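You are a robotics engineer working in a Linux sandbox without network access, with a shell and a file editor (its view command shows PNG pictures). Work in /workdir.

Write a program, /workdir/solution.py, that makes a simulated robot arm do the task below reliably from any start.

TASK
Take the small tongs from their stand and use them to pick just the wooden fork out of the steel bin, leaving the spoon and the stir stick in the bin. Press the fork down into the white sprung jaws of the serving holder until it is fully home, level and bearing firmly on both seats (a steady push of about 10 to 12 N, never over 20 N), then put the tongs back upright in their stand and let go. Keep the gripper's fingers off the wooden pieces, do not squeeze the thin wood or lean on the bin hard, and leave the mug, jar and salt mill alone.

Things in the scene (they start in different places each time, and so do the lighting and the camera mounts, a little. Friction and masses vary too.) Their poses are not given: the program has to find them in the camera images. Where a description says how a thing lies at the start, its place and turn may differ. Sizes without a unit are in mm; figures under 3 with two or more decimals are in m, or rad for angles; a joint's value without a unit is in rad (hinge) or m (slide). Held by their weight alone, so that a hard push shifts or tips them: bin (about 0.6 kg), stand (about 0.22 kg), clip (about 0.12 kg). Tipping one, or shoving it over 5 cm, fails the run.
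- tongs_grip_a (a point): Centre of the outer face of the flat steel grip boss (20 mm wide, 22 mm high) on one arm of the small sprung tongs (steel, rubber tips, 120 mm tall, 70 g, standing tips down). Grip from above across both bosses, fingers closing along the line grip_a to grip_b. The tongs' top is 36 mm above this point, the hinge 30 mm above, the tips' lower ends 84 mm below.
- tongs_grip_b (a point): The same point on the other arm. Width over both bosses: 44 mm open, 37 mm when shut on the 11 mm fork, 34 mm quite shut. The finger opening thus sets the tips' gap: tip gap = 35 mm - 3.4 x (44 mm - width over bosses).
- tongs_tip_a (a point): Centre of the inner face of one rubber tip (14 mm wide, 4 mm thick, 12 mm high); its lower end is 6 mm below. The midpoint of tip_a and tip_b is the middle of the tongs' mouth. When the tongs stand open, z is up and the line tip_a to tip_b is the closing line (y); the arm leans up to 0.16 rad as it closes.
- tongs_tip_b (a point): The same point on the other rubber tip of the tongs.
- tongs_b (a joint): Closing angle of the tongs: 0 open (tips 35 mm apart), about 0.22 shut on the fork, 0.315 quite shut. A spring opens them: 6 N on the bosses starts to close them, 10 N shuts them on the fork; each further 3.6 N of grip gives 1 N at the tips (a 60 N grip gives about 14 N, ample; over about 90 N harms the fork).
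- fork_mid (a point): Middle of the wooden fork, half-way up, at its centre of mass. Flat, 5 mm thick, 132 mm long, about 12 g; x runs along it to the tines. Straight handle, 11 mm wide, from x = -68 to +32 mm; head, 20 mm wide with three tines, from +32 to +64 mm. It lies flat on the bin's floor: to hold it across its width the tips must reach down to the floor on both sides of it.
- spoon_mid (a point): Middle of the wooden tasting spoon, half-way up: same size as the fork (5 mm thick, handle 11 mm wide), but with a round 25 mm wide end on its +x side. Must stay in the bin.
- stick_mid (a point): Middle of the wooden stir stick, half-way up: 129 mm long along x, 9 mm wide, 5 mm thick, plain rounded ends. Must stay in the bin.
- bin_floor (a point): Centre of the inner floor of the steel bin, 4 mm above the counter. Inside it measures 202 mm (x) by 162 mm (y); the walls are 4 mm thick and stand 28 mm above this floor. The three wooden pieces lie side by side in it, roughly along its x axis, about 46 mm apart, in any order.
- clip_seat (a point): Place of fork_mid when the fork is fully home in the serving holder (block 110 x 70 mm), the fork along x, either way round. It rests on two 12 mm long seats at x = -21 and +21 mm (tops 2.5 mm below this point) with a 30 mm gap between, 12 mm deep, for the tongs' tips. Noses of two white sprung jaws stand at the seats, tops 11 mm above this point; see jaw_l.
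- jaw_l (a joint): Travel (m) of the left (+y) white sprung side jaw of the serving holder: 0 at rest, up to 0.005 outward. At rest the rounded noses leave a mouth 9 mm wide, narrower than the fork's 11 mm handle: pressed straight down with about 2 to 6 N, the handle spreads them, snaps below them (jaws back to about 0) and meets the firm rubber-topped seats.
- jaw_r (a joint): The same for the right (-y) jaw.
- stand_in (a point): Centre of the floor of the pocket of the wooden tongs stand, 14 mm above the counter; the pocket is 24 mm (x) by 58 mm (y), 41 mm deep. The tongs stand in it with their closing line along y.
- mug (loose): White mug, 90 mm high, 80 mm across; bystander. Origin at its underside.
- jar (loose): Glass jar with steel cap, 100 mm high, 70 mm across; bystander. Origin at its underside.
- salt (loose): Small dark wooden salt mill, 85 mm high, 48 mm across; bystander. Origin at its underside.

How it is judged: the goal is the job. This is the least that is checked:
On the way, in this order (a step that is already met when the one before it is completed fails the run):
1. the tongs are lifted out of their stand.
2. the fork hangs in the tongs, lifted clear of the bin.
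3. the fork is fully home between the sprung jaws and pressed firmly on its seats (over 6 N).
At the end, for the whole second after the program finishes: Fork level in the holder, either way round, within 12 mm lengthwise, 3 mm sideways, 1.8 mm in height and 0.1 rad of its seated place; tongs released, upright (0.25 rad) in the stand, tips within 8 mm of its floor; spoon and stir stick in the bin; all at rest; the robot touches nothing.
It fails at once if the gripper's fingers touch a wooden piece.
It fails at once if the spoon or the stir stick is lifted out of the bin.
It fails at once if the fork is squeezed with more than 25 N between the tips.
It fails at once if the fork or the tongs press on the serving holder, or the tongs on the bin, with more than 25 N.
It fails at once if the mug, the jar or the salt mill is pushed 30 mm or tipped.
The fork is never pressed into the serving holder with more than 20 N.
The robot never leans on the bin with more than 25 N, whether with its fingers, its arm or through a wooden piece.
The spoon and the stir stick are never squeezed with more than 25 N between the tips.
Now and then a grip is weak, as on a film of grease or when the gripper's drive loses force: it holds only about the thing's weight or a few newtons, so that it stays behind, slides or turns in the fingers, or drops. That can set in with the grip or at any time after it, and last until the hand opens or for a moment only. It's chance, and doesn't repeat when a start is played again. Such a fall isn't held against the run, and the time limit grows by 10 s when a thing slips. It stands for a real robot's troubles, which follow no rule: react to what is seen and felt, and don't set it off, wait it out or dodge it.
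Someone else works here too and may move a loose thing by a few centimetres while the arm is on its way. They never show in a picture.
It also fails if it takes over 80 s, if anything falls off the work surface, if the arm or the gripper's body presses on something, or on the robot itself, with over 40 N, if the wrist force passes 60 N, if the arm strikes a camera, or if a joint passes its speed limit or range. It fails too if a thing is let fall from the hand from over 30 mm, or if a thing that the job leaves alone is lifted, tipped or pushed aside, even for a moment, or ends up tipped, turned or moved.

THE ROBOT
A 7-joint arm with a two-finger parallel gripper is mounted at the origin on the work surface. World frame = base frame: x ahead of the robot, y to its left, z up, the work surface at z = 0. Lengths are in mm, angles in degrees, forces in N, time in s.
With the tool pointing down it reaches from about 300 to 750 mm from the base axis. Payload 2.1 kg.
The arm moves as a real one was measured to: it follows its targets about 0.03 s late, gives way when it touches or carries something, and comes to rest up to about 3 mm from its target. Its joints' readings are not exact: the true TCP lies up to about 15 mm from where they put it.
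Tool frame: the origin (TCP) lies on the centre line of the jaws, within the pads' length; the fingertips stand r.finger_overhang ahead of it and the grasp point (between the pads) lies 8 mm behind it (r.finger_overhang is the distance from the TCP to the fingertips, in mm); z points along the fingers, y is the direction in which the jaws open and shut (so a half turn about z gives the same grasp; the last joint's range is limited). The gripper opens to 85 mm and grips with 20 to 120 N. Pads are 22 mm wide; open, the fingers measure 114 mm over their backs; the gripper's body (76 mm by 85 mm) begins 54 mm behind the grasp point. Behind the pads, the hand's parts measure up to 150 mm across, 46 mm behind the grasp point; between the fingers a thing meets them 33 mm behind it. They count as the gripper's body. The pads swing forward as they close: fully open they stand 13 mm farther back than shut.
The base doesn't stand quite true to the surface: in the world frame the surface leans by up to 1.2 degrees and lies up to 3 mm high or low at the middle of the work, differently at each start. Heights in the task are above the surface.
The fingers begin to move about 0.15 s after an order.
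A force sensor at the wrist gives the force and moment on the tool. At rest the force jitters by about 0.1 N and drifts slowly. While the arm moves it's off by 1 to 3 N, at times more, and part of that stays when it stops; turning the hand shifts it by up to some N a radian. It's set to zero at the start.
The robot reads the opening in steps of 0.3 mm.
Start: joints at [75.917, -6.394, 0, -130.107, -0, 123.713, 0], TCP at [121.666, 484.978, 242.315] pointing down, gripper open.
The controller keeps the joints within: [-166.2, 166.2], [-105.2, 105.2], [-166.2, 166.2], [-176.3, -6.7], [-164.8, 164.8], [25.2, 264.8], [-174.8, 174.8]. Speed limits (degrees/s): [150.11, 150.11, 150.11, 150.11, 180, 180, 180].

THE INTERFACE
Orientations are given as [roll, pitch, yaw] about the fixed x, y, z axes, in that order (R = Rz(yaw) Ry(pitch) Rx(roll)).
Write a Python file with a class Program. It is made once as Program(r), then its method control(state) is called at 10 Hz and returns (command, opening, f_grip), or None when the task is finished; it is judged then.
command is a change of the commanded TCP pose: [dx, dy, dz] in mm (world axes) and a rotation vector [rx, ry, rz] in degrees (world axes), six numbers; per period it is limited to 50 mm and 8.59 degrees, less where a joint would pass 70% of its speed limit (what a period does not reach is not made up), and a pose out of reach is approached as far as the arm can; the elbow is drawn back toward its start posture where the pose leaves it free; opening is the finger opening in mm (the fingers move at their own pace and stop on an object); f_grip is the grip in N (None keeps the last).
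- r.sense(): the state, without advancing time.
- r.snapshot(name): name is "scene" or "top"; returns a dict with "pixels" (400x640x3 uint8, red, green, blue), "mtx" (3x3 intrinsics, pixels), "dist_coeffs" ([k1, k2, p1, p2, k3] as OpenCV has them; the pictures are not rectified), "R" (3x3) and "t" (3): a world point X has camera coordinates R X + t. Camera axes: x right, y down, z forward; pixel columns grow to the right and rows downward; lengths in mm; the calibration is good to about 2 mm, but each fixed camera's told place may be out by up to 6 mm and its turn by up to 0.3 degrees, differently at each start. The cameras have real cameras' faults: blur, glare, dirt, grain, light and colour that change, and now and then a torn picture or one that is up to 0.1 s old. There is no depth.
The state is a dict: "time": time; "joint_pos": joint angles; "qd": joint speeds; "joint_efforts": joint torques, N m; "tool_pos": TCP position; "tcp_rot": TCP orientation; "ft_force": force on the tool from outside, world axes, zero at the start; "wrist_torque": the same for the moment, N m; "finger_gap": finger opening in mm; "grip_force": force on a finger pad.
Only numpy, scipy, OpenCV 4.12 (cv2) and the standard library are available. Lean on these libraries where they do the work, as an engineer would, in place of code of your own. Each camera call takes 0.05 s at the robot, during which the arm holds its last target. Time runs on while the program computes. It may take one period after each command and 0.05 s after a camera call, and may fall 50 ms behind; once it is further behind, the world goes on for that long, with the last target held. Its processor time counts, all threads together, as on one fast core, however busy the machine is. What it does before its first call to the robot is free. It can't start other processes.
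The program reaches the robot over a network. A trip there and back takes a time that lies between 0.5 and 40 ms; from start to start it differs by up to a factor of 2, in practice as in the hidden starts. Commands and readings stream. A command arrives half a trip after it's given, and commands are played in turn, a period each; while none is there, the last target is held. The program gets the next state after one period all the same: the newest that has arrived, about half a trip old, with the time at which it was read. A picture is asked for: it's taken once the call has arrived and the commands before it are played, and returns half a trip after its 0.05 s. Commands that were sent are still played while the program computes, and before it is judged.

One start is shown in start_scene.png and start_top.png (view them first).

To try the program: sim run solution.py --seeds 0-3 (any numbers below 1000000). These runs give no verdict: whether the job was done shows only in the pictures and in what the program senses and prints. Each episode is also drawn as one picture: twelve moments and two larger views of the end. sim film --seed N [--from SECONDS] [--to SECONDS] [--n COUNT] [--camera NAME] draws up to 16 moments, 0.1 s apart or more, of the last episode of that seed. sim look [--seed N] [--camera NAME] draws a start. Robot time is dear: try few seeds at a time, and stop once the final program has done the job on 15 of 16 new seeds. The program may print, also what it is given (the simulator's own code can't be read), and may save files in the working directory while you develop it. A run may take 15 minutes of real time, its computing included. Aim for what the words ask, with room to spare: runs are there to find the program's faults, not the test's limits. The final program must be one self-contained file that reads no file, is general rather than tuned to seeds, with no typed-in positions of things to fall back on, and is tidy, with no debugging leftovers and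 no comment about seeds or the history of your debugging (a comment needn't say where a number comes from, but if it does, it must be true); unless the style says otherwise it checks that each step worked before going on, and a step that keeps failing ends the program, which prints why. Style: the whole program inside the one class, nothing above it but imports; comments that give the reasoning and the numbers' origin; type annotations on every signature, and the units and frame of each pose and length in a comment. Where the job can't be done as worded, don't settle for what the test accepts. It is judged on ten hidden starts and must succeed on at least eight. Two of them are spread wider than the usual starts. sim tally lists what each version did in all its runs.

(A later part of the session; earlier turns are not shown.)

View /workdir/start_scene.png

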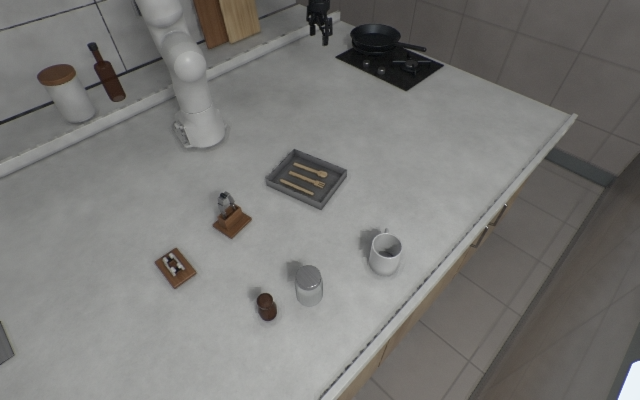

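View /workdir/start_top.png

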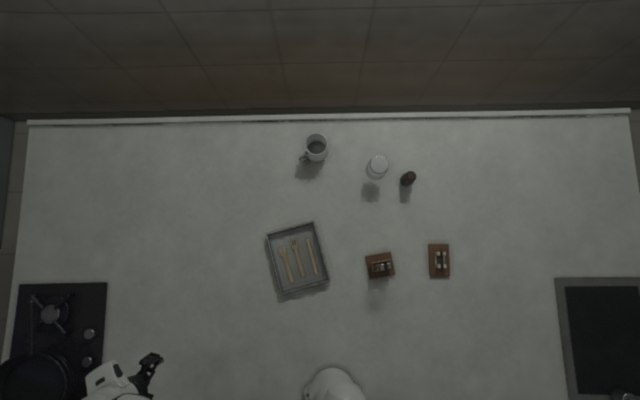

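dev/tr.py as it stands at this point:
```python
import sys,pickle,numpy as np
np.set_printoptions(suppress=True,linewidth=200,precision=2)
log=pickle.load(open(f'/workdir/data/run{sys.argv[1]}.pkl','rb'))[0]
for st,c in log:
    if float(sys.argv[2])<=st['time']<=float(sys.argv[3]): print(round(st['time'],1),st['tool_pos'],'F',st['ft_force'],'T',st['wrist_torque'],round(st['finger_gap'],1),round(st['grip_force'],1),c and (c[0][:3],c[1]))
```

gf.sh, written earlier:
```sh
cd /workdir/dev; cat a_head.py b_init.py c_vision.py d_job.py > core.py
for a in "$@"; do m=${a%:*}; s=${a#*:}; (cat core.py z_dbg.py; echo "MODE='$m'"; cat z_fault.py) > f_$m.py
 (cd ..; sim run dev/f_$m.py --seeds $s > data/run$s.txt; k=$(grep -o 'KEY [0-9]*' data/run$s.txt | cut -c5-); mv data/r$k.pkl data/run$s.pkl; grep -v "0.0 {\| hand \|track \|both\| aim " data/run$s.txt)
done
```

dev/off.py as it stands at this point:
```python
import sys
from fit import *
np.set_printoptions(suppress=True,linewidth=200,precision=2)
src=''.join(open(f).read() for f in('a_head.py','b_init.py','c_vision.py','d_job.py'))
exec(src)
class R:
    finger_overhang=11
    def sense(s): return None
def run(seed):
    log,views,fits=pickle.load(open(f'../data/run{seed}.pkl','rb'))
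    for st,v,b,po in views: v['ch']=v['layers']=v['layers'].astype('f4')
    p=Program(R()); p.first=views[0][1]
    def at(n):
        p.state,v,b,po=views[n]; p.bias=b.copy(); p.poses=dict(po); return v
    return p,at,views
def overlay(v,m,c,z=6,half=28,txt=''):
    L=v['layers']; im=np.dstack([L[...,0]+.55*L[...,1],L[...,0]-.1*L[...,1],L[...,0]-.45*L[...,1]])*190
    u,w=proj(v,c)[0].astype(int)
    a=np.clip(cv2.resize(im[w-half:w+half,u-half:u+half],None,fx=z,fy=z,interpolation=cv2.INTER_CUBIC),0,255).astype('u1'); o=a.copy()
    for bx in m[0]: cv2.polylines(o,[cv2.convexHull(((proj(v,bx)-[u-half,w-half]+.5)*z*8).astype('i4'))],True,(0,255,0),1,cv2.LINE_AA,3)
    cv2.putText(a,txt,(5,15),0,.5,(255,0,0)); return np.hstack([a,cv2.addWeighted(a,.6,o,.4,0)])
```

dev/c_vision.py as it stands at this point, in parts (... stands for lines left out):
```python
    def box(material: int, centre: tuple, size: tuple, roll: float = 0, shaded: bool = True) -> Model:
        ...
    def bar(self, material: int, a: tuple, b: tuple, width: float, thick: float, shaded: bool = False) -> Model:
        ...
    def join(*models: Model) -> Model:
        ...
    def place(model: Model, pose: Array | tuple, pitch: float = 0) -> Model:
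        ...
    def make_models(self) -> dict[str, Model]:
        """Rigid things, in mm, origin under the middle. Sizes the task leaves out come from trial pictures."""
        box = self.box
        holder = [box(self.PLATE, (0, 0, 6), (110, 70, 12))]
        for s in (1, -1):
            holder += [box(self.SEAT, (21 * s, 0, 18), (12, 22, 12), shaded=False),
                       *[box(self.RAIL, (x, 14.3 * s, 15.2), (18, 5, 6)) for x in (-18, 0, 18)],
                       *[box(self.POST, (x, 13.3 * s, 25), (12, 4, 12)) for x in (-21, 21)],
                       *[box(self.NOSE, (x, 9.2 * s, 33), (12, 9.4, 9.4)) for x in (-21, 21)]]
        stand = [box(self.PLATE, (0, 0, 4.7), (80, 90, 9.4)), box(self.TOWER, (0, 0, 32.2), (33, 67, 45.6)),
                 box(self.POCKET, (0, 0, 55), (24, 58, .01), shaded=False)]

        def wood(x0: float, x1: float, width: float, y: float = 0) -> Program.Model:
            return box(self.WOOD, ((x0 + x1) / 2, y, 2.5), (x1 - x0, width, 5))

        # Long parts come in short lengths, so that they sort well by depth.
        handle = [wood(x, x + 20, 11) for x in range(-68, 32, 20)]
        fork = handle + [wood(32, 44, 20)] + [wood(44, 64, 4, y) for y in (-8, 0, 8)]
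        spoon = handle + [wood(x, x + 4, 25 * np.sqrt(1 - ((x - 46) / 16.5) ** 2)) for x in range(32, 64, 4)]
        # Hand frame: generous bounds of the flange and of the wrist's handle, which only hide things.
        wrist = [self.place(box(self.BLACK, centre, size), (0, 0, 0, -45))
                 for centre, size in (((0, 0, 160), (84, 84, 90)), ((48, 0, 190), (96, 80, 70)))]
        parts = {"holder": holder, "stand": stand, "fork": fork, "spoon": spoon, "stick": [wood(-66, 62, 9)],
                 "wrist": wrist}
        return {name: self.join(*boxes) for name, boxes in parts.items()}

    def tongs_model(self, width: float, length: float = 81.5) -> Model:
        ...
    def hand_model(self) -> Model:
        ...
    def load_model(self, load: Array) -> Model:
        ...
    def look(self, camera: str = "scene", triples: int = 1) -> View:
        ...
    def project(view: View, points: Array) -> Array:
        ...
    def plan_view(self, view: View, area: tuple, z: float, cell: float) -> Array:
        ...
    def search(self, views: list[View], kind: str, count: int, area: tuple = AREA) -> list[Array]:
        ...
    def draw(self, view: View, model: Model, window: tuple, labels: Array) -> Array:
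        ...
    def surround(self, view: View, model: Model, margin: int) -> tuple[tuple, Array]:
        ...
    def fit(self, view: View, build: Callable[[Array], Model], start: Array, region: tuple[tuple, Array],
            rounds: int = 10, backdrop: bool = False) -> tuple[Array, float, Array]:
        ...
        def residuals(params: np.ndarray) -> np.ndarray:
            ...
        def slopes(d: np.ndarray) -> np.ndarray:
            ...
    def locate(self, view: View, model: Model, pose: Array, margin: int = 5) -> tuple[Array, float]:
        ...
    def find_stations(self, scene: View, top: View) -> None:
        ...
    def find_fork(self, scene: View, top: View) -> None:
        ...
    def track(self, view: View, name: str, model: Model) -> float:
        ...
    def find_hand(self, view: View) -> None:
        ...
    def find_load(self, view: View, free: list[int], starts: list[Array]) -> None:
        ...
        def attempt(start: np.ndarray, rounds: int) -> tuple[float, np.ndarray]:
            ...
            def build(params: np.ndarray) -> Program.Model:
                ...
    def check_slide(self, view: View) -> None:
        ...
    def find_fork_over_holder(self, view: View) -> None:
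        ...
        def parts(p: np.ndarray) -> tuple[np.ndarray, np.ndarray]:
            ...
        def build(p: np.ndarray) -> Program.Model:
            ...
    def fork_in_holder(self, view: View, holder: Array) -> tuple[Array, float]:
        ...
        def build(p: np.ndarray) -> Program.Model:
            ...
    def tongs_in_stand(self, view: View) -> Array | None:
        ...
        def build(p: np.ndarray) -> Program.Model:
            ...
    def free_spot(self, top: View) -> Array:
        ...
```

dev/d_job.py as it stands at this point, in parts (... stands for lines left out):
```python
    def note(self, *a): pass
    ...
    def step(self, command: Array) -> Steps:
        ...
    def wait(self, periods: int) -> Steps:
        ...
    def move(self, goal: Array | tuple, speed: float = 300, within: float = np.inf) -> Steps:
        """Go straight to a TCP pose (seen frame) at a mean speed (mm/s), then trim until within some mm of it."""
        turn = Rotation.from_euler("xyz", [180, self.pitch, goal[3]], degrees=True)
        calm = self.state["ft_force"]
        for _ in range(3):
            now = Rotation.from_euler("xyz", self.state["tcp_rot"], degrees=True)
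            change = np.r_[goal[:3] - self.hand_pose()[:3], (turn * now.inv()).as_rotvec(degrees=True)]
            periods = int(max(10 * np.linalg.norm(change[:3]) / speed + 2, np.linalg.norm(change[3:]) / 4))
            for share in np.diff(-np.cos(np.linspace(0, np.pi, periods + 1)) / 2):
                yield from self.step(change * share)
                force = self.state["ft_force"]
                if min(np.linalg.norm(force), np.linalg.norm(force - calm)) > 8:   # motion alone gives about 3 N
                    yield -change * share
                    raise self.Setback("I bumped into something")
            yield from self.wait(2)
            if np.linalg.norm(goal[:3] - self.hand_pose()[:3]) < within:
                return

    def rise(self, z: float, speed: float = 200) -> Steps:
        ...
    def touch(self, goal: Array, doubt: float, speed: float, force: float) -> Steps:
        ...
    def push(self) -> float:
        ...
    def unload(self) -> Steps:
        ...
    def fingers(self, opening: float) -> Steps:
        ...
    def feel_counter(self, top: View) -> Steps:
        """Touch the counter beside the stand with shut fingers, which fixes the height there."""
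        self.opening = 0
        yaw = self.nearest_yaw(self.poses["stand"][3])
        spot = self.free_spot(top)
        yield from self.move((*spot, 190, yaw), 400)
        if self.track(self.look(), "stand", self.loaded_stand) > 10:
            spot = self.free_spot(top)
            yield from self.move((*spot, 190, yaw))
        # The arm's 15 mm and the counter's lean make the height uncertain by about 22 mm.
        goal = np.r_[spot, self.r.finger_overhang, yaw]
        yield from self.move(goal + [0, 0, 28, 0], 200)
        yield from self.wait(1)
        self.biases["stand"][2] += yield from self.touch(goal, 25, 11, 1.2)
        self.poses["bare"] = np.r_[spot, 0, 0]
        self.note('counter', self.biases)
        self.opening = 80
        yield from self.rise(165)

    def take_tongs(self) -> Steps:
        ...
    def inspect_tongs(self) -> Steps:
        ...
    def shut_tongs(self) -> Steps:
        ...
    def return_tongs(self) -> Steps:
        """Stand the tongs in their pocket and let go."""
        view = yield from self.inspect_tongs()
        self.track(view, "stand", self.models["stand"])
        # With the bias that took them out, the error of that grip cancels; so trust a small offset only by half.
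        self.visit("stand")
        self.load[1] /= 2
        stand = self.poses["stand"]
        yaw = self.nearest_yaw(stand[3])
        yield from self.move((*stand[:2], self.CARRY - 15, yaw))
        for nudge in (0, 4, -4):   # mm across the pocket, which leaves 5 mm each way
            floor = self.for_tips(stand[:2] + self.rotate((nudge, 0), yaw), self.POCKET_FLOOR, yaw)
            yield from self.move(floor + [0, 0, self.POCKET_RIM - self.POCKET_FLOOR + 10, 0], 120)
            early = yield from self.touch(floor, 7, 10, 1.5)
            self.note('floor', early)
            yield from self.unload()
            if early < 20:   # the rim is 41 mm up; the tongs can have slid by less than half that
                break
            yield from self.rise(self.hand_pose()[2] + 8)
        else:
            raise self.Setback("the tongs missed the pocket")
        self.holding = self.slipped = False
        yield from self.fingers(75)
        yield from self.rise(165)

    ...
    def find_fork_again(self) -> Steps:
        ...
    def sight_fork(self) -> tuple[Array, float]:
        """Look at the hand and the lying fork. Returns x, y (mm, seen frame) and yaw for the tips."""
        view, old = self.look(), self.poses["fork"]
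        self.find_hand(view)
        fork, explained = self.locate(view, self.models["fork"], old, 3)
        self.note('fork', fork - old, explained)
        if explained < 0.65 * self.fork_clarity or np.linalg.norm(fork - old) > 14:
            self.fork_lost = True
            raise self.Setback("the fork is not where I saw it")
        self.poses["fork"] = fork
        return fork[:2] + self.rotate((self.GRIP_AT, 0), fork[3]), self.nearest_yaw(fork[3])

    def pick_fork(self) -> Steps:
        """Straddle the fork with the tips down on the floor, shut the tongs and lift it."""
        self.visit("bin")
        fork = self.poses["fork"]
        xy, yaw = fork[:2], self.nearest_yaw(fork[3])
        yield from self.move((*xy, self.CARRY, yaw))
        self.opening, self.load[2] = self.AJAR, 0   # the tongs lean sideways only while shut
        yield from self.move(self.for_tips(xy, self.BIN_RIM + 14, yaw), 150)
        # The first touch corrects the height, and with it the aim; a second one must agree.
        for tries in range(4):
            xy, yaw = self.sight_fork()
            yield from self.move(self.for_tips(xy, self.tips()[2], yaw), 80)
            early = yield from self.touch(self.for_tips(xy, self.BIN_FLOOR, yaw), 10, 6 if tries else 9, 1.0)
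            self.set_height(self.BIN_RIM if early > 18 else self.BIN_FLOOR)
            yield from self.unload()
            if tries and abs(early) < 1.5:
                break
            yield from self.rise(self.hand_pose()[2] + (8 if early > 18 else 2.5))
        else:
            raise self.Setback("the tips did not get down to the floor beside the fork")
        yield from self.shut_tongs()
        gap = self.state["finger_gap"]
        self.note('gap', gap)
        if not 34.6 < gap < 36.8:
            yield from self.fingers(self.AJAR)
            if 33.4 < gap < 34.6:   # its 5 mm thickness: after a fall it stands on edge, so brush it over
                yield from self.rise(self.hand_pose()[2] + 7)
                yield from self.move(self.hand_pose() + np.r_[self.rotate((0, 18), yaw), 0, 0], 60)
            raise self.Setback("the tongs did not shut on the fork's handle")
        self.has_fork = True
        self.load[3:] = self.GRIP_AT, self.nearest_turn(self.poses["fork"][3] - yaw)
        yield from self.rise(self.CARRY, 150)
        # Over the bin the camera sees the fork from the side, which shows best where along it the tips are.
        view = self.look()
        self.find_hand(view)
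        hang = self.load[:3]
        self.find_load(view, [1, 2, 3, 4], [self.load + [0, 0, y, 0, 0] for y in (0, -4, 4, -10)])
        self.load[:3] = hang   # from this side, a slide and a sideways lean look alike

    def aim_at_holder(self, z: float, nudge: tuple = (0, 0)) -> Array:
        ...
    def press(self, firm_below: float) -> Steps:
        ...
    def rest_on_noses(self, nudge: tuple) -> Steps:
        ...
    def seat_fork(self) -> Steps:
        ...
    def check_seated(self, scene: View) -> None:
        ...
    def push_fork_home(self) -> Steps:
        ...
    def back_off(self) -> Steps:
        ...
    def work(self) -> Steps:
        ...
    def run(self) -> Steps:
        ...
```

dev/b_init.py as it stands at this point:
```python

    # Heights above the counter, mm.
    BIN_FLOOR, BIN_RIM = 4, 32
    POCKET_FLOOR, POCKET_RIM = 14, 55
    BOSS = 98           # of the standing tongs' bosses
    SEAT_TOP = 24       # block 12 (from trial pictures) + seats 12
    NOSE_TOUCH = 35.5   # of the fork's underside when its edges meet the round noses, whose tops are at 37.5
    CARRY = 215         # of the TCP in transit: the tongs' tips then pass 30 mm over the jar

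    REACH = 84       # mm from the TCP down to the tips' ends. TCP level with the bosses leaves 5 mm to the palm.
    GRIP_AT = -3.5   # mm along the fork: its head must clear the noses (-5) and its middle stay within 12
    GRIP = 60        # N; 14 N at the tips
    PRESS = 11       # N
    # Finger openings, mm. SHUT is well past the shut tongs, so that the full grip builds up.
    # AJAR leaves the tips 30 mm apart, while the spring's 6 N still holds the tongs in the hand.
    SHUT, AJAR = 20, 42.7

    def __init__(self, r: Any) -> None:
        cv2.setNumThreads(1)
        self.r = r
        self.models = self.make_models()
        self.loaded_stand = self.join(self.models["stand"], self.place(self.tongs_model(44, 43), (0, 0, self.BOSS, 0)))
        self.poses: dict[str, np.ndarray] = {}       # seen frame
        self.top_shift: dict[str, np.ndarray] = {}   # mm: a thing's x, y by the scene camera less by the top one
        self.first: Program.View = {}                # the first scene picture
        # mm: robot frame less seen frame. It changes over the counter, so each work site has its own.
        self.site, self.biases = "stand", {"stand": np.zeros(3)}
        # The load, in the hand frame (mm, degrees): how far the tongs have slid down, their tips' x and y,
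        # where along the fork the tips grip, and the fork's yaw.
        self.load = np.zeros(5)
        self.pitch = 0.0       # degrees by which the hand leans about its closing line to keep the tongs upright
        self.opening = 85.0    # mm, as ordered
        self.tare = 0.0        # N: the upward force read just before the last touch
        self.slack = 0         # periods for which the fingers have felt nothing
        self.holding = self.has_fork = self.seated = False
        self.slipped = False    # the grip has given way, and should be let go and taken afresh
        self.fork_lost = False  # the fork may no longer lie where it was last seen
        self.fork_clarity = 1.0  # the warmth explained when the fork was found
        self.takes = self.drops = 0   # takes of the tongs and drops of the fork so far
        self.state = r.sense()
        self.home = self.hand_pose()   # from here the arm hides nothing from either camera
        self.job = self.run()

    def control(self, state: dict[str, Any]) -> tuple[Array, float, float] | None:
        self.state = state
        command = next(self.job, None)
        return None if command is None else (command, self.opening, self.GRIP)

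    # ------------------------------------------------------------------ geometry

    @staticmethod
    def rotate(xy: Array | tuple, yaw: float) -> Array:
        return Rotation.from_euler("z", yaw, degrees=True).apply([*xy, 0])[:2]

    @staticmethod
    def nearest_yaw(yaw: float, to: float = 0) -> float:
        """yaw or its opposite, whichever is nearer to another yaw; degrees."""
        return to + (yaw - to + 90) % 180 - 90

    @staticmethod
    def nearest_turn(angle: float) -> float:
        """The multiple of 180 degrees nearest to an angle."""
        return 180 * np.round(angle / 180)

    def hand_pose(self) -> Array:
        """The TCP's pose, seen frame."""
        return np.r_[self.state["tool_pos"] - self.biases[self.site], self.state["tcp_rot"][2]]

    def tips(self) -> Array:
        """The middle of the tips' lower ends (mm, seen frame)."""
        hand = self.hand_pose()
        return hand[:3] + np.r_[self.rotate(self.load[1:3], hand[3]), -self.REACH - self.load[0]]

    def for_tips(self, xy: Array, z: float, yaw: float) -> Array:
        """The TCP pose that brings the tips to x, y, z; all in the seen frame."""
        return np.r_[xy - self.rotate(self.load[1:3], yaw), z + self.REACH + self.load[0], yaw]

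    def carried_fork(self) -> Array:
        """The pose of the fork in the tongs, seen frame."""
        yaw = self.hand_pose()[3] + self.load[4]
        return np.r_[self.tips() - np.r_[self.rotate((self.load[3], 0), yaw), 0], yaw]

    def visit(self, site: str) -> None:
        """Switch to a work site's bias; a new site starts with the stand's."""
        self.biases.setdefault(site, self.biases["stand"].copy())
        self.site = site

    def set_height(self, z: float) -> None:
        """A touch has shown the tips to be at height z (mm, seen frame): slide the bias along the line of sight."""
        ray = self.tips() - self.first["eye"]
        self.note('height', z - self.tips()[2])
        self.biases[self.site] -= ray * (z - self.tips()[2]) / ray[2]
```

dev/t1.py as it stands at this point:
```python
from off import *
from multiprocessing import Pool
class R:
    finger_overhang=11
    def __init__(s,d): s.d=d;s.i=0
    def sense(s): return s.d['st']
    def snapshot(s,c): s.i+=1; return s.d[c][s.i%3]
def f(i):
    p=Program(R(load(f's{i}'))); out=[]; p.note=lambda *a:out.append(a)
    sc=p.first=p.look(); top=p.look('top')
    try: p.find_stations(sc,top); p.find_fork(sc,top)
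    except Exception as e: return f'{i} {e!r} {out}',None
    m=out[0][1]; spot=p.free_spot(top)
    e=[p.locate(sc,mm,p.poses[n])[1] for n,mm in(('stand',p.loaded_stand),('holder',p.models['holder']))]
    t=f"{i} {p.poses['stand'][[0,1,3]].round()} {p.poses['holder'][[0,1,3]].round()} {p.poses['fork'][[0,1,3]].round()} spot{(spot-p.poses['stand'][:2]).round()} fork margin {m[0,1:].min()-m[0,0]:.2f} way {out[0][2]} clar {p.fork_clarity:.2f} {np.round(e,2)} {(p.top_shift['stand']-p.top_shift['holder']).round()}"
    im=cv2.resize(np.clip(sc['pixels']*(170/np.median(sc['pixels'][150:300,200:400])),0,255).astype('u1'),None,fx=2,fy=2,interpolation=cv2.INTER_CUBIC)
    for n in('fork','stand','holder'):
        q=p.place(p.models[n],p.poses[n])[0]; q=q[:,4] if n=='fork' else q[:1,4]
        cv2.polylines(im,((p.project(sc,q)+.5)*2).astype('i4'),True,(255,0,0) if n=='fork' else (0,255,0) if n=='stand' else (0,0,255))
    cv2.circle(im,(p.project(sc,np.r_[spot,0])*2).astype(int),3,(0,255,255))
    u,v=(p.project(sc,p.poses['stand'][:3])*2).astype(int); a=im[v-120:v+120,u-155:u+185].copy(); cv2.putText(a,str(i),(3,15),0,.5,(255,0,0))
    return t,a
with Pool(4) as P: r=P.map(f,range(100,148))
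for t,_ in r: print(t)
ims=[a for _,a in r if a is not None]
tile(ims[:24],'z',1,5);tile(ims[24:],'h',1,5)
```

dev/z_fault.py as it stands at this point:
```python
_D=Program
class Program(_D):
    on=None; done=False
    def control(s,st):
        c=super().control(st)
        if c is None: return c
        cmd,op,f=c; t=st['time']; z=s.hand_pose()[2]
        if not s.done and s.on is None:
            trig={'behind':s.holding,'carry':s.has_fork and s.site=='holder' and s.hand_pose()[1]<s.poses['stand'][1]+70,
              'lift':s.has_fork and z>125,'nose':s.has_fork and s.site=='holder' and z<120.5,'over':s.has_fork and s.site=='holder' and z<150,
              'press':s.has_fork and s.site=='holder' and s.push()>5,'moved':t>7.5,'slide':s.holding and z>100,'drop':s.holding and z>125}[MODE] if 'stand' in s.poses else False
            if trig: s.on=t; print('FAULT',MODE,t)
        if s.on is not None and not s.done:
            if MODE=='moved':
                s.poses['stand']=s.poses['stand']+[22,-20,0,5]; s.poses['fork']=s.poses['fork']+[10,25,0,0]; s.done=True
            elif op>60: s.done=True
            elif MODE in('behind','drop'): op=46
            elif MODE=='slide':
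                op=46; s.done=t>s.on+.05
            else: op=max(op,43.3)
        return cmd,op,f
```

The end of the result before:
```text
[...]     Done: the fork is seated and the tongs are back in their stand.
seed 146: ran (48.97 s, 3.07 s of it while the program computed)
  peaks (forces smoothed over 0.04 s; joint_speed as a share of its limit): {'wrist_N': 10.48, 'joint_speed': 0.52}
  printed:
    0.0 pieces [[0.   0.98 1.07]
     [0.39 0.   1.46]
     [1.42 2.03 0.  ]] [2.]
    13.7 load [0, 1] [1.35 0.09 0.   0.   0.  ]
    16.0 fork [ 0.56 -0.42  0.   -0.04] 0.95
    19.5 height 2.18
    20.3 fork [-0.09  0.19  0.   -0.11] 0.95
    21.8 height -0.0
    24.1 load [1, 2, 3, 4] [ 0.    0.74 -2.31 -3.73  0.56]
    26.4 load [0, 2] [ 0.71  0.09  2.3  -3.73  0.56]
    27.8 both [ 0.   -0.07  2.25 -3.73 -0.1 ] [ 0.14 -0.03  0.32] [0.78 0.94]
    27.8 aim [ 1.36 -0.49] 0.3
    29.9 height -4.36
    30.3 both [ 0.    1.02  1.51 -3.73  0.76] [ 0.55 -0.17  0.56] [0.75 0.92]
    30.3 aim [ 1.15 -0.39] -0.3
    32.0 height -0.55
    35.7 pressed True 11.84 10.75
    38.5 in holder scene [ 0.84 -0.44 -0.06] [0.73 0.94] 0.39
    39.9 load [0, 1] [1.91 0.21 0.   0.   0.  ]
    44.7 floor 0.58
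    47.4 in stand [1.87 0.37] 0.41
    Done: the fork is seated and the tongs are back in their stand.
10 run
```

```bash
cd /workdir/dev; python3 - <<'E'
import pickle,numpy as np
np.set_printoptions(suppress=True,precision=1)
for s in (118,130,145,22,23,24):
    log=pickle.load(open(f'../data/run{s}.pkl','rb'))[0]
    F=np.array([l[0]['ft_force'] for l in log]);t=np.array([l[0]['time'] for l in log]); n=np.linalg.norm(F,axis=1)
    print(s,[(round(t[m][n[m].argmax()],1),F[m][n[m].argmax()]) for m in (t<9,(t>9)&(t<26),(t>26)&(t<40),t>40)])
E
python3 tr.py 118 5.2 7.6
cat > c8.py <<'E'
from off import *
from multiprocessing import Pool
class R:
    finger_overhang=11
    def __init__(s,d): s.d=d;s.i=0
    def sense(s): return s.d['st']
    def snapshot(s,c): s.i+=1; return s.d[c][s.i%3]
def f(i):
    p=Program(R(load(f's{i}'))); sc=p.first=p.look(); top=p.look('top'); p.find_stations(sc,top); p.find_fork(sc,top)
    rough=[q+[0,0,4,0] for q in p.search([top,sc],'piece',6) if all(np.linalg.norm(q[:2]-p.poses[n][:2])>65 for n in('stand','holder'))][:3]
    out={}
    for v,sh in((top,0),(sc,1)):
        fs=[]
        for q in rough:
            q=q+np.r_[p.top_shift['stand']*sh,0,0]
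            if np.linalg.norm((q-p.poses['fork'])[:2]+p.top_shift['stand']*(1-sh))<22:
                q[3]=p.nearest_yaw(q[3],p.poses['fork'][3]); out['fork',sh]=p.locate(v,p.models['fork'],q,3)[0]
            else: fs+=[p.locate(v,p.models['spoon'],q+[0,0,0,a],3) for a in(0,180)]
        out['spoon',sh]=max(fs,key=lambda x:x[1])[0]
    r={}
    for (n,sh),q in out.items():
        X,Y=np.meshgrid(np.arange(-80,80,.25),np.arange(-20,20,.25))
        uv=proj((top,sc)[sh],p.place((np.dstack([X,Y,0*X+5]),0),q)[0]).reshape(*X.shape,2).astype('f4')
        r[n,sh]=cv2.remap((top,sc)[sh]['layers'],uv[...,0],uv[...,1],cv2.INTER_LANCZOS4)
    return r
with Pool(4) as P: r=P.map(f,[102,104,109,110,112,117,120,121,123,127,129,131,132,134,140,147])
ims=[]
for k in r[0]:
    a=np.median([x[k] for x in r if k in x],0)[...,0]; a=a+1.5*(a-cv2.GaussianBlur(a,(0,0),10)); a=np.dstack([(a-.4)*330]*3); a[::40,::4]=(255,0,0);a[::4,::40]=(255,0,0); ims.append(a); print(k)
tile(ims,'z',2.5,1)
E
python3 c8.py
```

View /workdir/pics/z.png

```text
118 [(np.float64(7.6), array([-6.8, -1.3, 18.6])), (np.float64(13.4), array([-1.1, -3.9, -0.3])), (np.float64(36.1), array([-2. ,  0.4, 10.3])), (np.float64(40.7), array([ 0.3,  3.7, -2.1]))]
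130 [(np.float64(8.1), array([-10.5,  -3.5,  23.3])), (np.float64(9.5), array([-4.3,  1.5,  0.6])), (np.float64(37.5), array([-2.7,  1.3, 10.1])), (np.float64(46.6), array([-1.7,  0.3,  4.3]))]
145 [(np.float64(7.6), array([-7. , -0.1, 16.9])), (np.float64(9.3), array([ 3.8, -0.5, -0.8])), (np.float64(36.4), array([-1.7,  0.3,  9.9])), (np.float64(41.2), array([ 0.7,  3.4, -0.7]))]
22 [(np.float64(6.6), array([-6.1, -3. , 16.3])), (np.float64(12.4), array([ 0. ,  3.4, -0.8])), (np.float64(35.0), array([-2.2,  1.3, 10.3])), (np.float64(43.4), array([-0.2,  0.6,  3.1]))]
23 [(np.float64(7.2), array([-8.3, -1.3, 17.3])), (np.float64(14.4), array([-0.9, -4.3, -0.9])), (np.float64(36.0), array([-3.2, -0.6, 10. ])), (np.float64(44.2), array([-2.1, -2.4,  2.6]))]
24 [(np.float64(7.0), array([-7.5, -5.3, 22.1])), (np.float64(12.8), array([ 0.5,  3.8, -0.5])), (np.float64(35.8), array([-1.9,  1.7, 10.3])), (np.float64(40.2), array([ 0.7,  5.1, -2.2]))]
5.2 [330.2  -32.46  37.08] F [ 0.11 -0.53  0.25] T [ 0.03 -0.02 -0.01] 0.0 0.0 (array([ 0.12,  0.14, -1.1 ]), 0)
5.3 [330.24 -32.07  35.67] F [0.02 0.08 0.54] T [ 0.01 -0.03  0.01] 0.0 0.0 (array([ 0.1 ,  0.02, -1.1 ]), 0)
5.4 [330.26 -31.72  34.47] F [ 0.15 -0.36  0.14] T [ 0.02 -0.02  0.  ] 0.0 0.0 (array([ 0.1 , -0.08, -1.1 ]), 0)
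5.5 [330.29 -31.82  33.44] F [-0.09 -0.39  0.43] T [ 0.02 -0.03 -0.01] 0.0 0.0 (array([ 0.09, -0.05, -1.1 ]), 0)
5.6 [330.27 -31.98  32.35] F [-0.01 -0.21  0.14] T [ 0.02 -0.02 -0.01] 0.0 0.0 (array([ 0.09, -0.  , -1.1 ]), 0)
5.7 [330.26 -31.89  31.18] F [-0.01 -0.14  0.46] T [ 0.02 -0.02  0.  ] 0.0 0.0 (array([ 0.1 , -0.03, -1.1 ]), 0)
5.8 [330.3  -31.8   30.03] F [ 0.01 -0.23  0.14] T [ 0.04 -0.02 -0.  ] 0.0 0.0 (array([ 0.09, -0.06, -1.1 ]), 0)
5.9 [330.43 -31.86  28.94] F [-0.08 -0.47  0.37] T [ 0.02 -0.03 -0.01] 0.0 0.0 (array([ 0.05, -0.04, -1.1 ]), 0)
6.0 [330.54 -31.95  27.86] F [ 0.04 -0.14  0.39] T [ 0.04 -0.03 -0.01] 0.0 0.0 (array([ 0.02, -0.01, -1.1 ]), 0)
6.1 [330.56 -31.94  26.75] F [ 0.06 -0.19  0.04] T [ 0.04 -0.02 -0.01] 0.0 0.0 (array([ 0.01, -0.01, -1.1 ]), 0)
6.2 [330.55 -31.95  25.64] F [ 0.15 -0.58  0.19] T [ 0.04 -0.03 -0.01] 0.0 0.0 (array([ 0.01, -0.01, -1.1 ]), 0)
6.3 [330.56 -32.07  24.54] F [ 0.13 -0.37  0.27] T [ 0.03 -0.02 -0.01] 0.0 0.0 (array([ 0.01,  0.02, -1.1 ]), 0)
6.4 [330.56 -32.25  23.46] F [-0.11 -0.44  0.05] T [ 0.03 -0.02 -0.01] 0.0 0.0 (array([ 0.01,  0.08, -1.1 ]), 0)
6.5 [330.55 -32.45  22.38] F [ 0.2  -0.48  0.13] T [ 0.03 -0.02 -0.01] 0.0 0.0 (array([ 0.01,  0.14, -1.1 ]), 0)
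6.6 [330.55 -32.42  21.31] F [-0.06 -0.43 -0.02] T [ 0.03 -0.01 -0.01] 0.0 0.0 (array([ 0.01,  0.13, -1.1 ]), 0)
6.7 [330.58 -32.18  20.21] F [-0.29 -0.58  0.25] T [ 0.02 -0.03 -0.02] 0.0 0.0 (array([ 0.  ,  0.06, -1.1 ]), 0)
6.8 [330.6  -32.05  19.09] F [-0.11 -0.42  0.4 ] T [ 0.03 -0.03 -0.02] 0.0 0.0 (array([-0.  ,  0.02, -1.1 ]), 0)
6.9 [330.61 -32.07  17.99] F [ 0.17 -0.46  0.16] T [ 0.03 -0.02 -0.01] 0.0 0.0 (array([-0.01,  0.03, -1.1 ]), 0)
7.0 [330.62 -32.02  16.91] F [-0.05 -0.51  0.04] T [ 0.03 -0.01 -0.  ] 0.0 0.0 (array([-0.01,  0.01, -1.1 ]), 0)
7.1 [330.64 -31.76  15.8 ] F [ 0.01 -0.87  0.17] T [ 0.03 -0.03 -0.01] 0.0 0.0 (array([-0.01, -0.07, -1.1 ]), 0)
7.2 [330.66 -31.41  14.67] F [ 0.35 -0.52  0.13] T [ 0.04 -0.01  0.  ] 0.0 0.0 (array([-0.02, -0.17, -1.1 ]), 0)
7.3 [330.66 -31.32  13.52] F [ 0.11 -0.23  0.08] T [ 0.04 -0.02  0.  ] 0.0 0.0 (array([-0.02, -0.2 , -1.1 ]), 0)
7.4 [330.63 -31.72  12.43] F [ 0.05 -0.37  0.01] T [ 0.02 -0.01  0.01] 0.0 0.0 (array([-0.01, -0.08, -1.1 ]), 0)
7.5 [330.69 -31.94  11.96] F [-5.63  0.98 15.04] T [0.58 1.55 0.01] 0.0 7.6 (array([0., 0., 0.]), 0)
('fork', 0)
('spoon', 0)
('fork', 1)
('spoon', 1)
```

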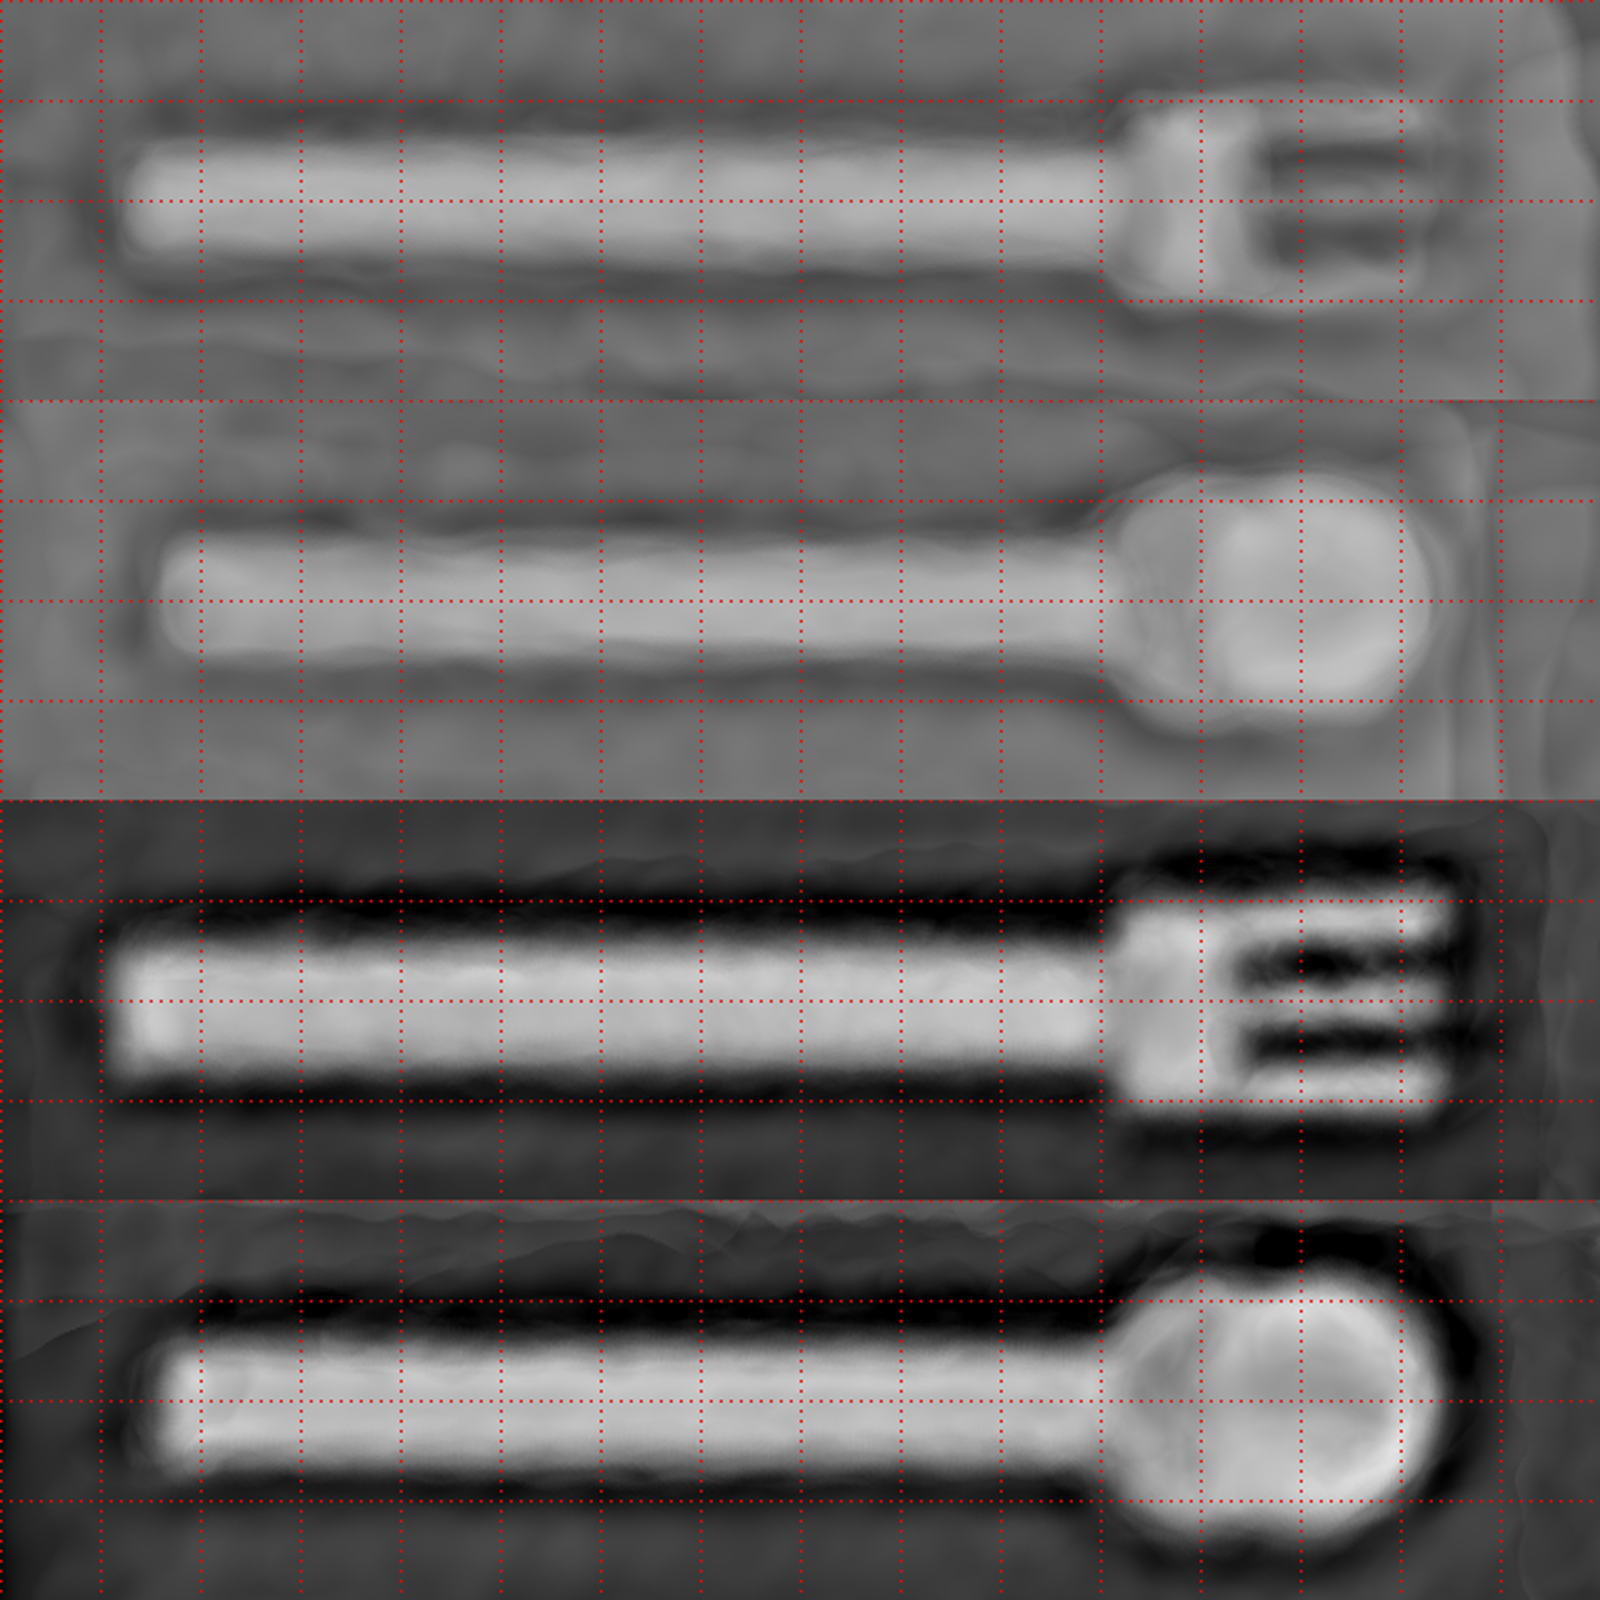

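```bash
cd /workdir/dev; python3 - <<'E'
s=open('c_vision.py').read()
def rep(a,b,n=1):
    global s
    assert a in s,a
    s=s.replace(a,b)
def between(a,b,new):
    global s
    i=s.index(a); j=s.index(b,i); s=s[:i]+new+s[j:]
between("        spoon = handle +","        # Hand frame: generous",'''        bowl = [wood(x, x + 3, 2 * np.sqrt(12.5 ** 2 - max(abs(x - 45) - 4, 0) ** 2)) for x in range(30, 63, 3)]
        spoon = [wood(-64.5, 30, 11)] + bowl
''')
open('c_vision.py','w').write(s)
s=open('d_job.py').read()
rep("self.touch(goal, 25, 11, 1.2)\n","self.touch(goal, 25, 8, 1.2)\n        yield from self.unload()\n")
rep("> 8:   # motion alone gives about 3 N","> 10:   # motion alone gives up to 5 N")
rep("0.65 * self.fork_clarity","0.6 * self.fork_clarity")
rep('''10, 0], 120)
            early = yield from self.touch(floor''','''10, 0], 120)
            if self.track(self.look(), "stand", self.models["stand"]) > 6:
                raise self.Setback("the stand has been moved")
            early = yield from self.touch(floor''')
rep('''        self.opening, self.load[2] = self.AJAR, 0   # the tongs lean sideways only while shut
''','''        # A second try has the tips 5 mm closer, in case one of them came down on a neighbour.
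        self.opening = self.AJAR - 1.5 * (self.picks % 2)
        self.picks += 1
        self.load[2] = 0   # the tongs lean sideways only while shut
''')
open('d_job.py','w').write(s)
s=open('b_init.py').read()
rep("self.takes = self.drops = 0   # takes of the tongs and drops of the fork so far","self.takes = self.picks = self.drops = 0   # so far: takes of the tongs, picks and drops of the fork")
open('b_init.py','w').write(s)
E
python3 - <<'E'
s=open('/workdir/dev/t1.py').read()
s=s.replace("fork margin {m[0,1:].min()-m[0,0]:.2f}","fork margin {m[0,1:].min()-m[0,0]:.2f} spoon {m[1,0]-m[1,1]:.2f}")
open('/workdir/dev/t1.py','w').write(s)
E
python3 t1.py | sed 's/spot\[[^]]*\]//' | awk '{for(i=1;i<=NF;i++) if($i=="margin") print $1,$(i+1),$(i+3)}' | sort -k3 -n | head -8
sed -i "s/elif MODE in('behind','drop'): op=46/elif MODE in('behind','drop'):\n                op=46; s.done=z>185/" z_fault.py
bash gf.sh behind:40 drop:41 slide:42 carry:43 carry:31 lift:44
```

```text
118 0.35 0.02
137 0.83 0.31
128 0.10 0.34
145 0.37 0.36
114 0.92 0.41
125 0.10 0.41
103 0.72 0.43
127 1.12 0.45
seed 40: ran (56.43 s, 3.25 s of it while the program computed)
  peaks (forces smoothed over 0.04 s; joint_speed as a share of its limit): {'wrist_N': 10.62, 'joint_speed': 0.47}
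  printed:
    0.0 pieces [[0.   0.9  0.71]
     [0.47 0.   1.18]
     [0.79 1.41 0.  ]] [1.3]
    8.4 counter {'stand': array([ 0.  ,  0.  , 10.47])}
    FAULT behind 12.7833
    Setback at 13.3 s: the tongs slipped out of my fingers.
    15.5 in stand [1.28 0.19] 0.21
    20.1 load [0, 1] [-2.46 -3.56  0.    0.    0.  ]
    22.7 fork [-0.01 -0.03  0.   -0.04] 0.97
    26.5 height 1.44
    27.5 fork [ 0.41 -0.2   0.   -0.5 ] 0.97
    28.9 height -0.14
    30.1 gap 35.28
    31.4 load [1, 2, 3, 4] [ 0.   -6.34 -0.81 -8.57 -0.33]
    33.9 load [0, 2] [-5.38 -3.56  1.73 -8.57 -0.33]
    37.3 height -4.89
    39.6 height 0.84
    43.1 pressed True 10.16 10.81
    45.9 in holder scene [ 2.94  0.13 -0.19] [0.75 0.96] 0.34
    47.2 load [0, 1] [-2.65 -4.1   0.    0.    0.  ]
    52.2 floor 0.96
    54.9 in stand [ 3.7  -0.05] 0.21
    Done: the fork is seated and the tongs are back in their stand.
    KEY 405430
seed 40 drawn, picture: /workdir/pics/film_109_40.png
1 run
seed 41: ran (56.44 s, 3.33 s of it while the program computed)
  peaks (forces smoothed over 0.04 s; joint_speed as a share of its limit): {'wrist_N': 10.14, 'joint_speed': 0.49}; upsets: ['clip was moved 15 mm at 3.0 s']
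  printed:
    0.0 pieces [[0.   1.38 1.09]
     [0.68 0.   1.68]
     [1.63 2.3  0.  ]] [2.2]
    8.2 counter {'stand': array([0.  , 0.  , 4.84])}
    FAULT drop 12.975
    Setback at 13.6 s: the tongs slipped out of my fingers.
    15.6 in stand [-10.59   0.64] 0.4
    19.9 load [0, 1] [-0.6  11.63  0.    0.    0.  ]
    20.7 load [0, 1] [ 0.   -0.01  0.    0.    0.  ]
    23.4 fork [0.35 0.08 0.   0.06] 0.99
    27.1 height 2.12
    28.1 fork [0. 0. 0. 0.] 0.98
    29.6 height -0.01
    30.7 gap 35.84
    31.9 load [1, 2, 3, 4] [ 0.   -4.48 -2.95 -8.12 -5.45]
    34.1 load [0, 2] [-1.29 -0.01 -0.03 -8.12 -5.45]
    37.9 height -4.55
    40.3 height 0.58
    43.7 pressed True 10.55 10.88
    46.4 in holder scene [ 5.84 -0.03  0.49] [0.89 0.98] 0.54
    47.2 load [0, 1] [-0.16 -0.56  0.    0.    0.  ]
    52.2 floor 0.6
    54.9 in stand [ 0.71 -2.85] 0.31
    Done: the fork is seated and the tongs are back in their stand.
    KEY 436021
seed 41 drawn, picture: /workdir/pics/film_110_41.png
1 run
seed 42: ran (56.84 s, 3.77 s of it while the program computed)
  peaks (forces smoothed over 0.04 s; joint_speed as a share of its limit): {'wrist_N': 10.16, 'joint_speed': 0.5}
  printed:
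    0.0 pieces [[0.   1.37 1.62]
     [0.93 0.   2.27]
     [1.8  2.56 0.  ]] [2.64]
    8.3 counter {'stand': array([0.  , 0.  , 7.46])}
    FAULT slide 12.925
    Setback at 13.5 s: the tongs slipped out of my fingers.
    15.5 in stand [ 1.6  -0.21] 0.29
    19.8 load [0, 1] [-2.66  1.36  0.    0.    0.  ]
    22.7 fork [-0.18  0.15  0.    0.11] 0.99
    25.6 height -5.01
    26.6 fork [0. 0. 0. 0.] 0.98
    28.1 height 0.03
    29.3 gap 35.56
    30.5 load [1, 2, 3, 4] [ 0.   -4.32  0.15 -8.49 -2.63]
    33.1 load [0, 2] [-7.02  1.36  5.13 -8.49 -2.63]
    37.9 height 1.1
    39.9 height -0.94
    43.6 pressed True 12.96 10.93
    46.5 in holder scene [ 4.07 -0.41  0.01] [0.86 0.97] 0.48
    47.8 load [0, 1] [-2.79  1.02  0.    0.    0.  ]
    52.6 floor 0.91
    55.3 in stand [ 0.38 -0.83] 0.26
    Done: the fork is seated and the tongs are back in their stand.
    KEY 441906
seed 42 drawn, picture: /workdir/pics/film_111_42.png
1 run
seed 43: stopped at 80.00 s: out of time (80.0 s, 4.69 s of it while the program computed)
  peaks (forces smoothed over 0.04 s; joint_speed as a share of its limit): {'wrist_N': 10.08, 'joint_speed': 0.5}
  printed:
    0.0 pieces [[0.   0.69 0.62]
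     [0.47 0.   1.29]
     [0.7  1.02 0.  ]] [1.24]
    8.1 counter {'stand': array([0.  , 0.  , 6.49])}
    14.3 load [0, 1] [-0.88  1.61  0.    0.    0.  ]
    17.2 fork [ 0.    0.01  0.   -0.  ] 0.92
    20.5 height -0.16
    21.4 fork [-0.01  0.04  0.   -0.04] 0.92
    22.9 height -0.02
    24.0 gap 35.56
    25.2 load [1, 2, 3, 4] [ 0.    0.32 -1.14 -4.06  0.11]
    FAULT carry 26.4417
    Setback at 26.6 s: the fork slipped out of the tongs.
    Setback at 28.4 s: the grip is weak.
    29.5 load [0, 1] [-0.28  1.62  0.    0.    0.  ]
    34.6 floor 0.75
    37.1 in stand [-0.03 -0.24] 0.65
    42.0 load [0, 1] [-0.24  0.12  0.    0.    0.  ]
    44.6 in holder scene [ 1.18 -0.54 -1.38] [0.81 0.96] -0.3
    44.6 pieces [[0.   1.07 1.3 ]
     [0.63 0.   1.58]
     [0.63 1.05 0.  ]] [1.96]
    48.9 fork [ 0.58 -0.15  0.   -0.  ] 0.97
    52.6 height 3.96
    53.4 fork [ 2.86 -0.86  0.   -0.59] 0.95
    54.9 height 0.03
    56.0 gap 35.56
    57.2 load [1, 2, 3, 4] [0.   1.58 0.18 0.16 1.38]
    58.7 load [0, 2] [-0.3   0.12 -0.1   0.16  1.38]
    62.5 height -1.78
    64.7 height 0.4
    68.1 pressed True 11.07 10.85
    70.8 in holder scene [-0.62 -0.07 -0.48] [0.86 0.97] 0.38
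    72.0 load [0, 1] [-0.39  2.03  0.    0.    0.  ]
    77.3 floor -0.0
seed 43 drawn, picture: /workdir/pics/film_112_43.png
1 run
seed 31: stopped at 80.00 s: out of time (80.0 s, 5.31 s of it while the program computed)
  peaks (forces smoothed over 0.04 s; joint_speed as a share of its limit): {'wrist_N': 15.56, 'joint_speed': 0.61}; upsets: ['clip was moved 18 mm at 48.3 s']
  printed:
    0.0 pieces [[0.   1.27 0.91]
     [1.05 0.   2.27]
     [0.8  1.38 0.  ]] [1.79]
    9.6 counter {'stand': array([ 0.  ,  0.  , -1.28])}
    15.5 load [0, 1] [-0.09  2.99  0.    0.    0.  ]
    18.0 fork [ 0.15 -0.09  0.    0.15] 0.97
    20.8 height -5.65
    21.6 fork [-0.3   0.08  0.   -0.53] 0.98
    23.1 height -0.04
    24.3 gap 35.56
    25.5 load [1, 2, 3, 4] [ 0.    1.01 -0.99 -4.13 -0.33]
    FAULT carry 26.5083
    Setback at 26.7 s: the fork slipped out of the tongs.
    Setback at 28.5 s: the grip is weak.
    29.8 load [0, 1] [-1.96  3.78  0.    0.    0.  ]
    34.5 floor 1.25
    36.9 in stand [-2.15 -0.01] 0.52
    41.6 load [0, 1] [-1.72  6.16  0.    0.    0.  ]
    44.0 in holder scene [-0.68 -3.42 -4.25] [0.79 0.93] -0.33
    44.0 pieces [[0.   1.56 1.41]
     [0.86 0.   2.1 ]
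     [0.64 1.2  0.  ]] [2.37]
    48.8 fork [0.03 0.02 0.   0.39] 0.97
    52.8 height 7.16
    53.7 fork [ 0.11 -0.16  0.    0.17] 0.97
    55.3 height 0.17
    56.4 gap 35.56
    57.6 load [1, 2, 3, 4] [ 0.    4.48  2.08 -3.66  0.41]
    59.0 load [0, 2] [-0.73  6.16  2.57 -3.66  0.41]
    62.9 height -2.51
    65.4 height 2.9
    67.0 height -3.1
    69.3 height 1.73
    72.8 pressed True 9.54 10.83
    75.5 in holder scene [ 6.95 -0.39 -0.27] [0.8  0.96] 0.44
    76.8 load [0, 1] [-2.12  5.46  0.    0.    0.  ]
seed 31 drawn, picture: /workdir/pics/film_113_31.png
1 run
seed 44: ran (81.18 s, 4.66 s of it while the program computed)
  peaks (forces smoothed over 0.04 s; joint_speed as a share of its limit): {'wrist_N': 10.04, 'joint_speed': 0.54}
  printed:
    0.0 pieces [[0.   1.37 0.9 ]
     [0.9  0.   1.91]
     [0.96 0.82 0.  ]] [1.93]
    9.4 counter {'stand': array([0.  , 0.  , 4.74])}
    16.1 load [0, 1] [-0.04  0.01  0.    0.    0.  ]
    18.5 fork [0. 0. 0. 0.] 0.97
    22.0 height 2.26
    22.8 fork [0. 0. 0. 0.] 0.95
    24.3 height 0.04
    25.3 gap 35.56
    FAULT lift 25.7833
    Setback at 26.0 s: the fork slipped out of the tongs.
    Setback at 28.0 s: the grip is weak.
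    29.7 load [0, 1] [0.58 1.57 0.   0.   0.  ]
    34.8 floor 0.16
    37.3 in stand [-2.32  0.66] 0.31
    42.1 load [0, 1] [0.98 2.23 0.   0.   0.  ]
    44.7 in holder scene [ 2.31 -1.61 -0.05] [0.78 0.91] -0.45
    44.7 pieces [[0.   0.87 0.02]
     [0.91 0.   1.93]
     [0.96 0.83 0.  ]] [0.74]
    48.9 fork [ 0.  0.  0. -0.] 0.91
    52.2 height -0.1
    53.1 fork [0. 0. 0. 0.] 0.89
    54.5 height -0.03
    55.5 gap 35.56
    56.7 load [1, 2, 3, 4] [ 0.    4.5   0.2  -1.68  0.04]
    58.8 load [0, 2] [ 2.34  2.23  0.68 -1.68  0.04]
    62.9 height -1.76
    64.8 height -1.05
    68.3 pressed True 12.79 10.87
    71.1 in holder scene [1.3  0.76 0.83] [0.8  0.92] 0.41
    72.2 load [0, 1] [0.53 1.14 0.   0.   0.  ]
    77.1 floor 0.2
    79.6 in stand [-0.5   0.18] 0.29
    Done: the fork is seated and the tongs are back in their stand.
    KEY 420832
seed 44 drawn, picture: /workdir/pics/film_114_44.png
1 run
mv: cannot stat 'data/r.pkl': No such file or directory
mv: cannot stat 'data/r.pkl': No such file or directory
```

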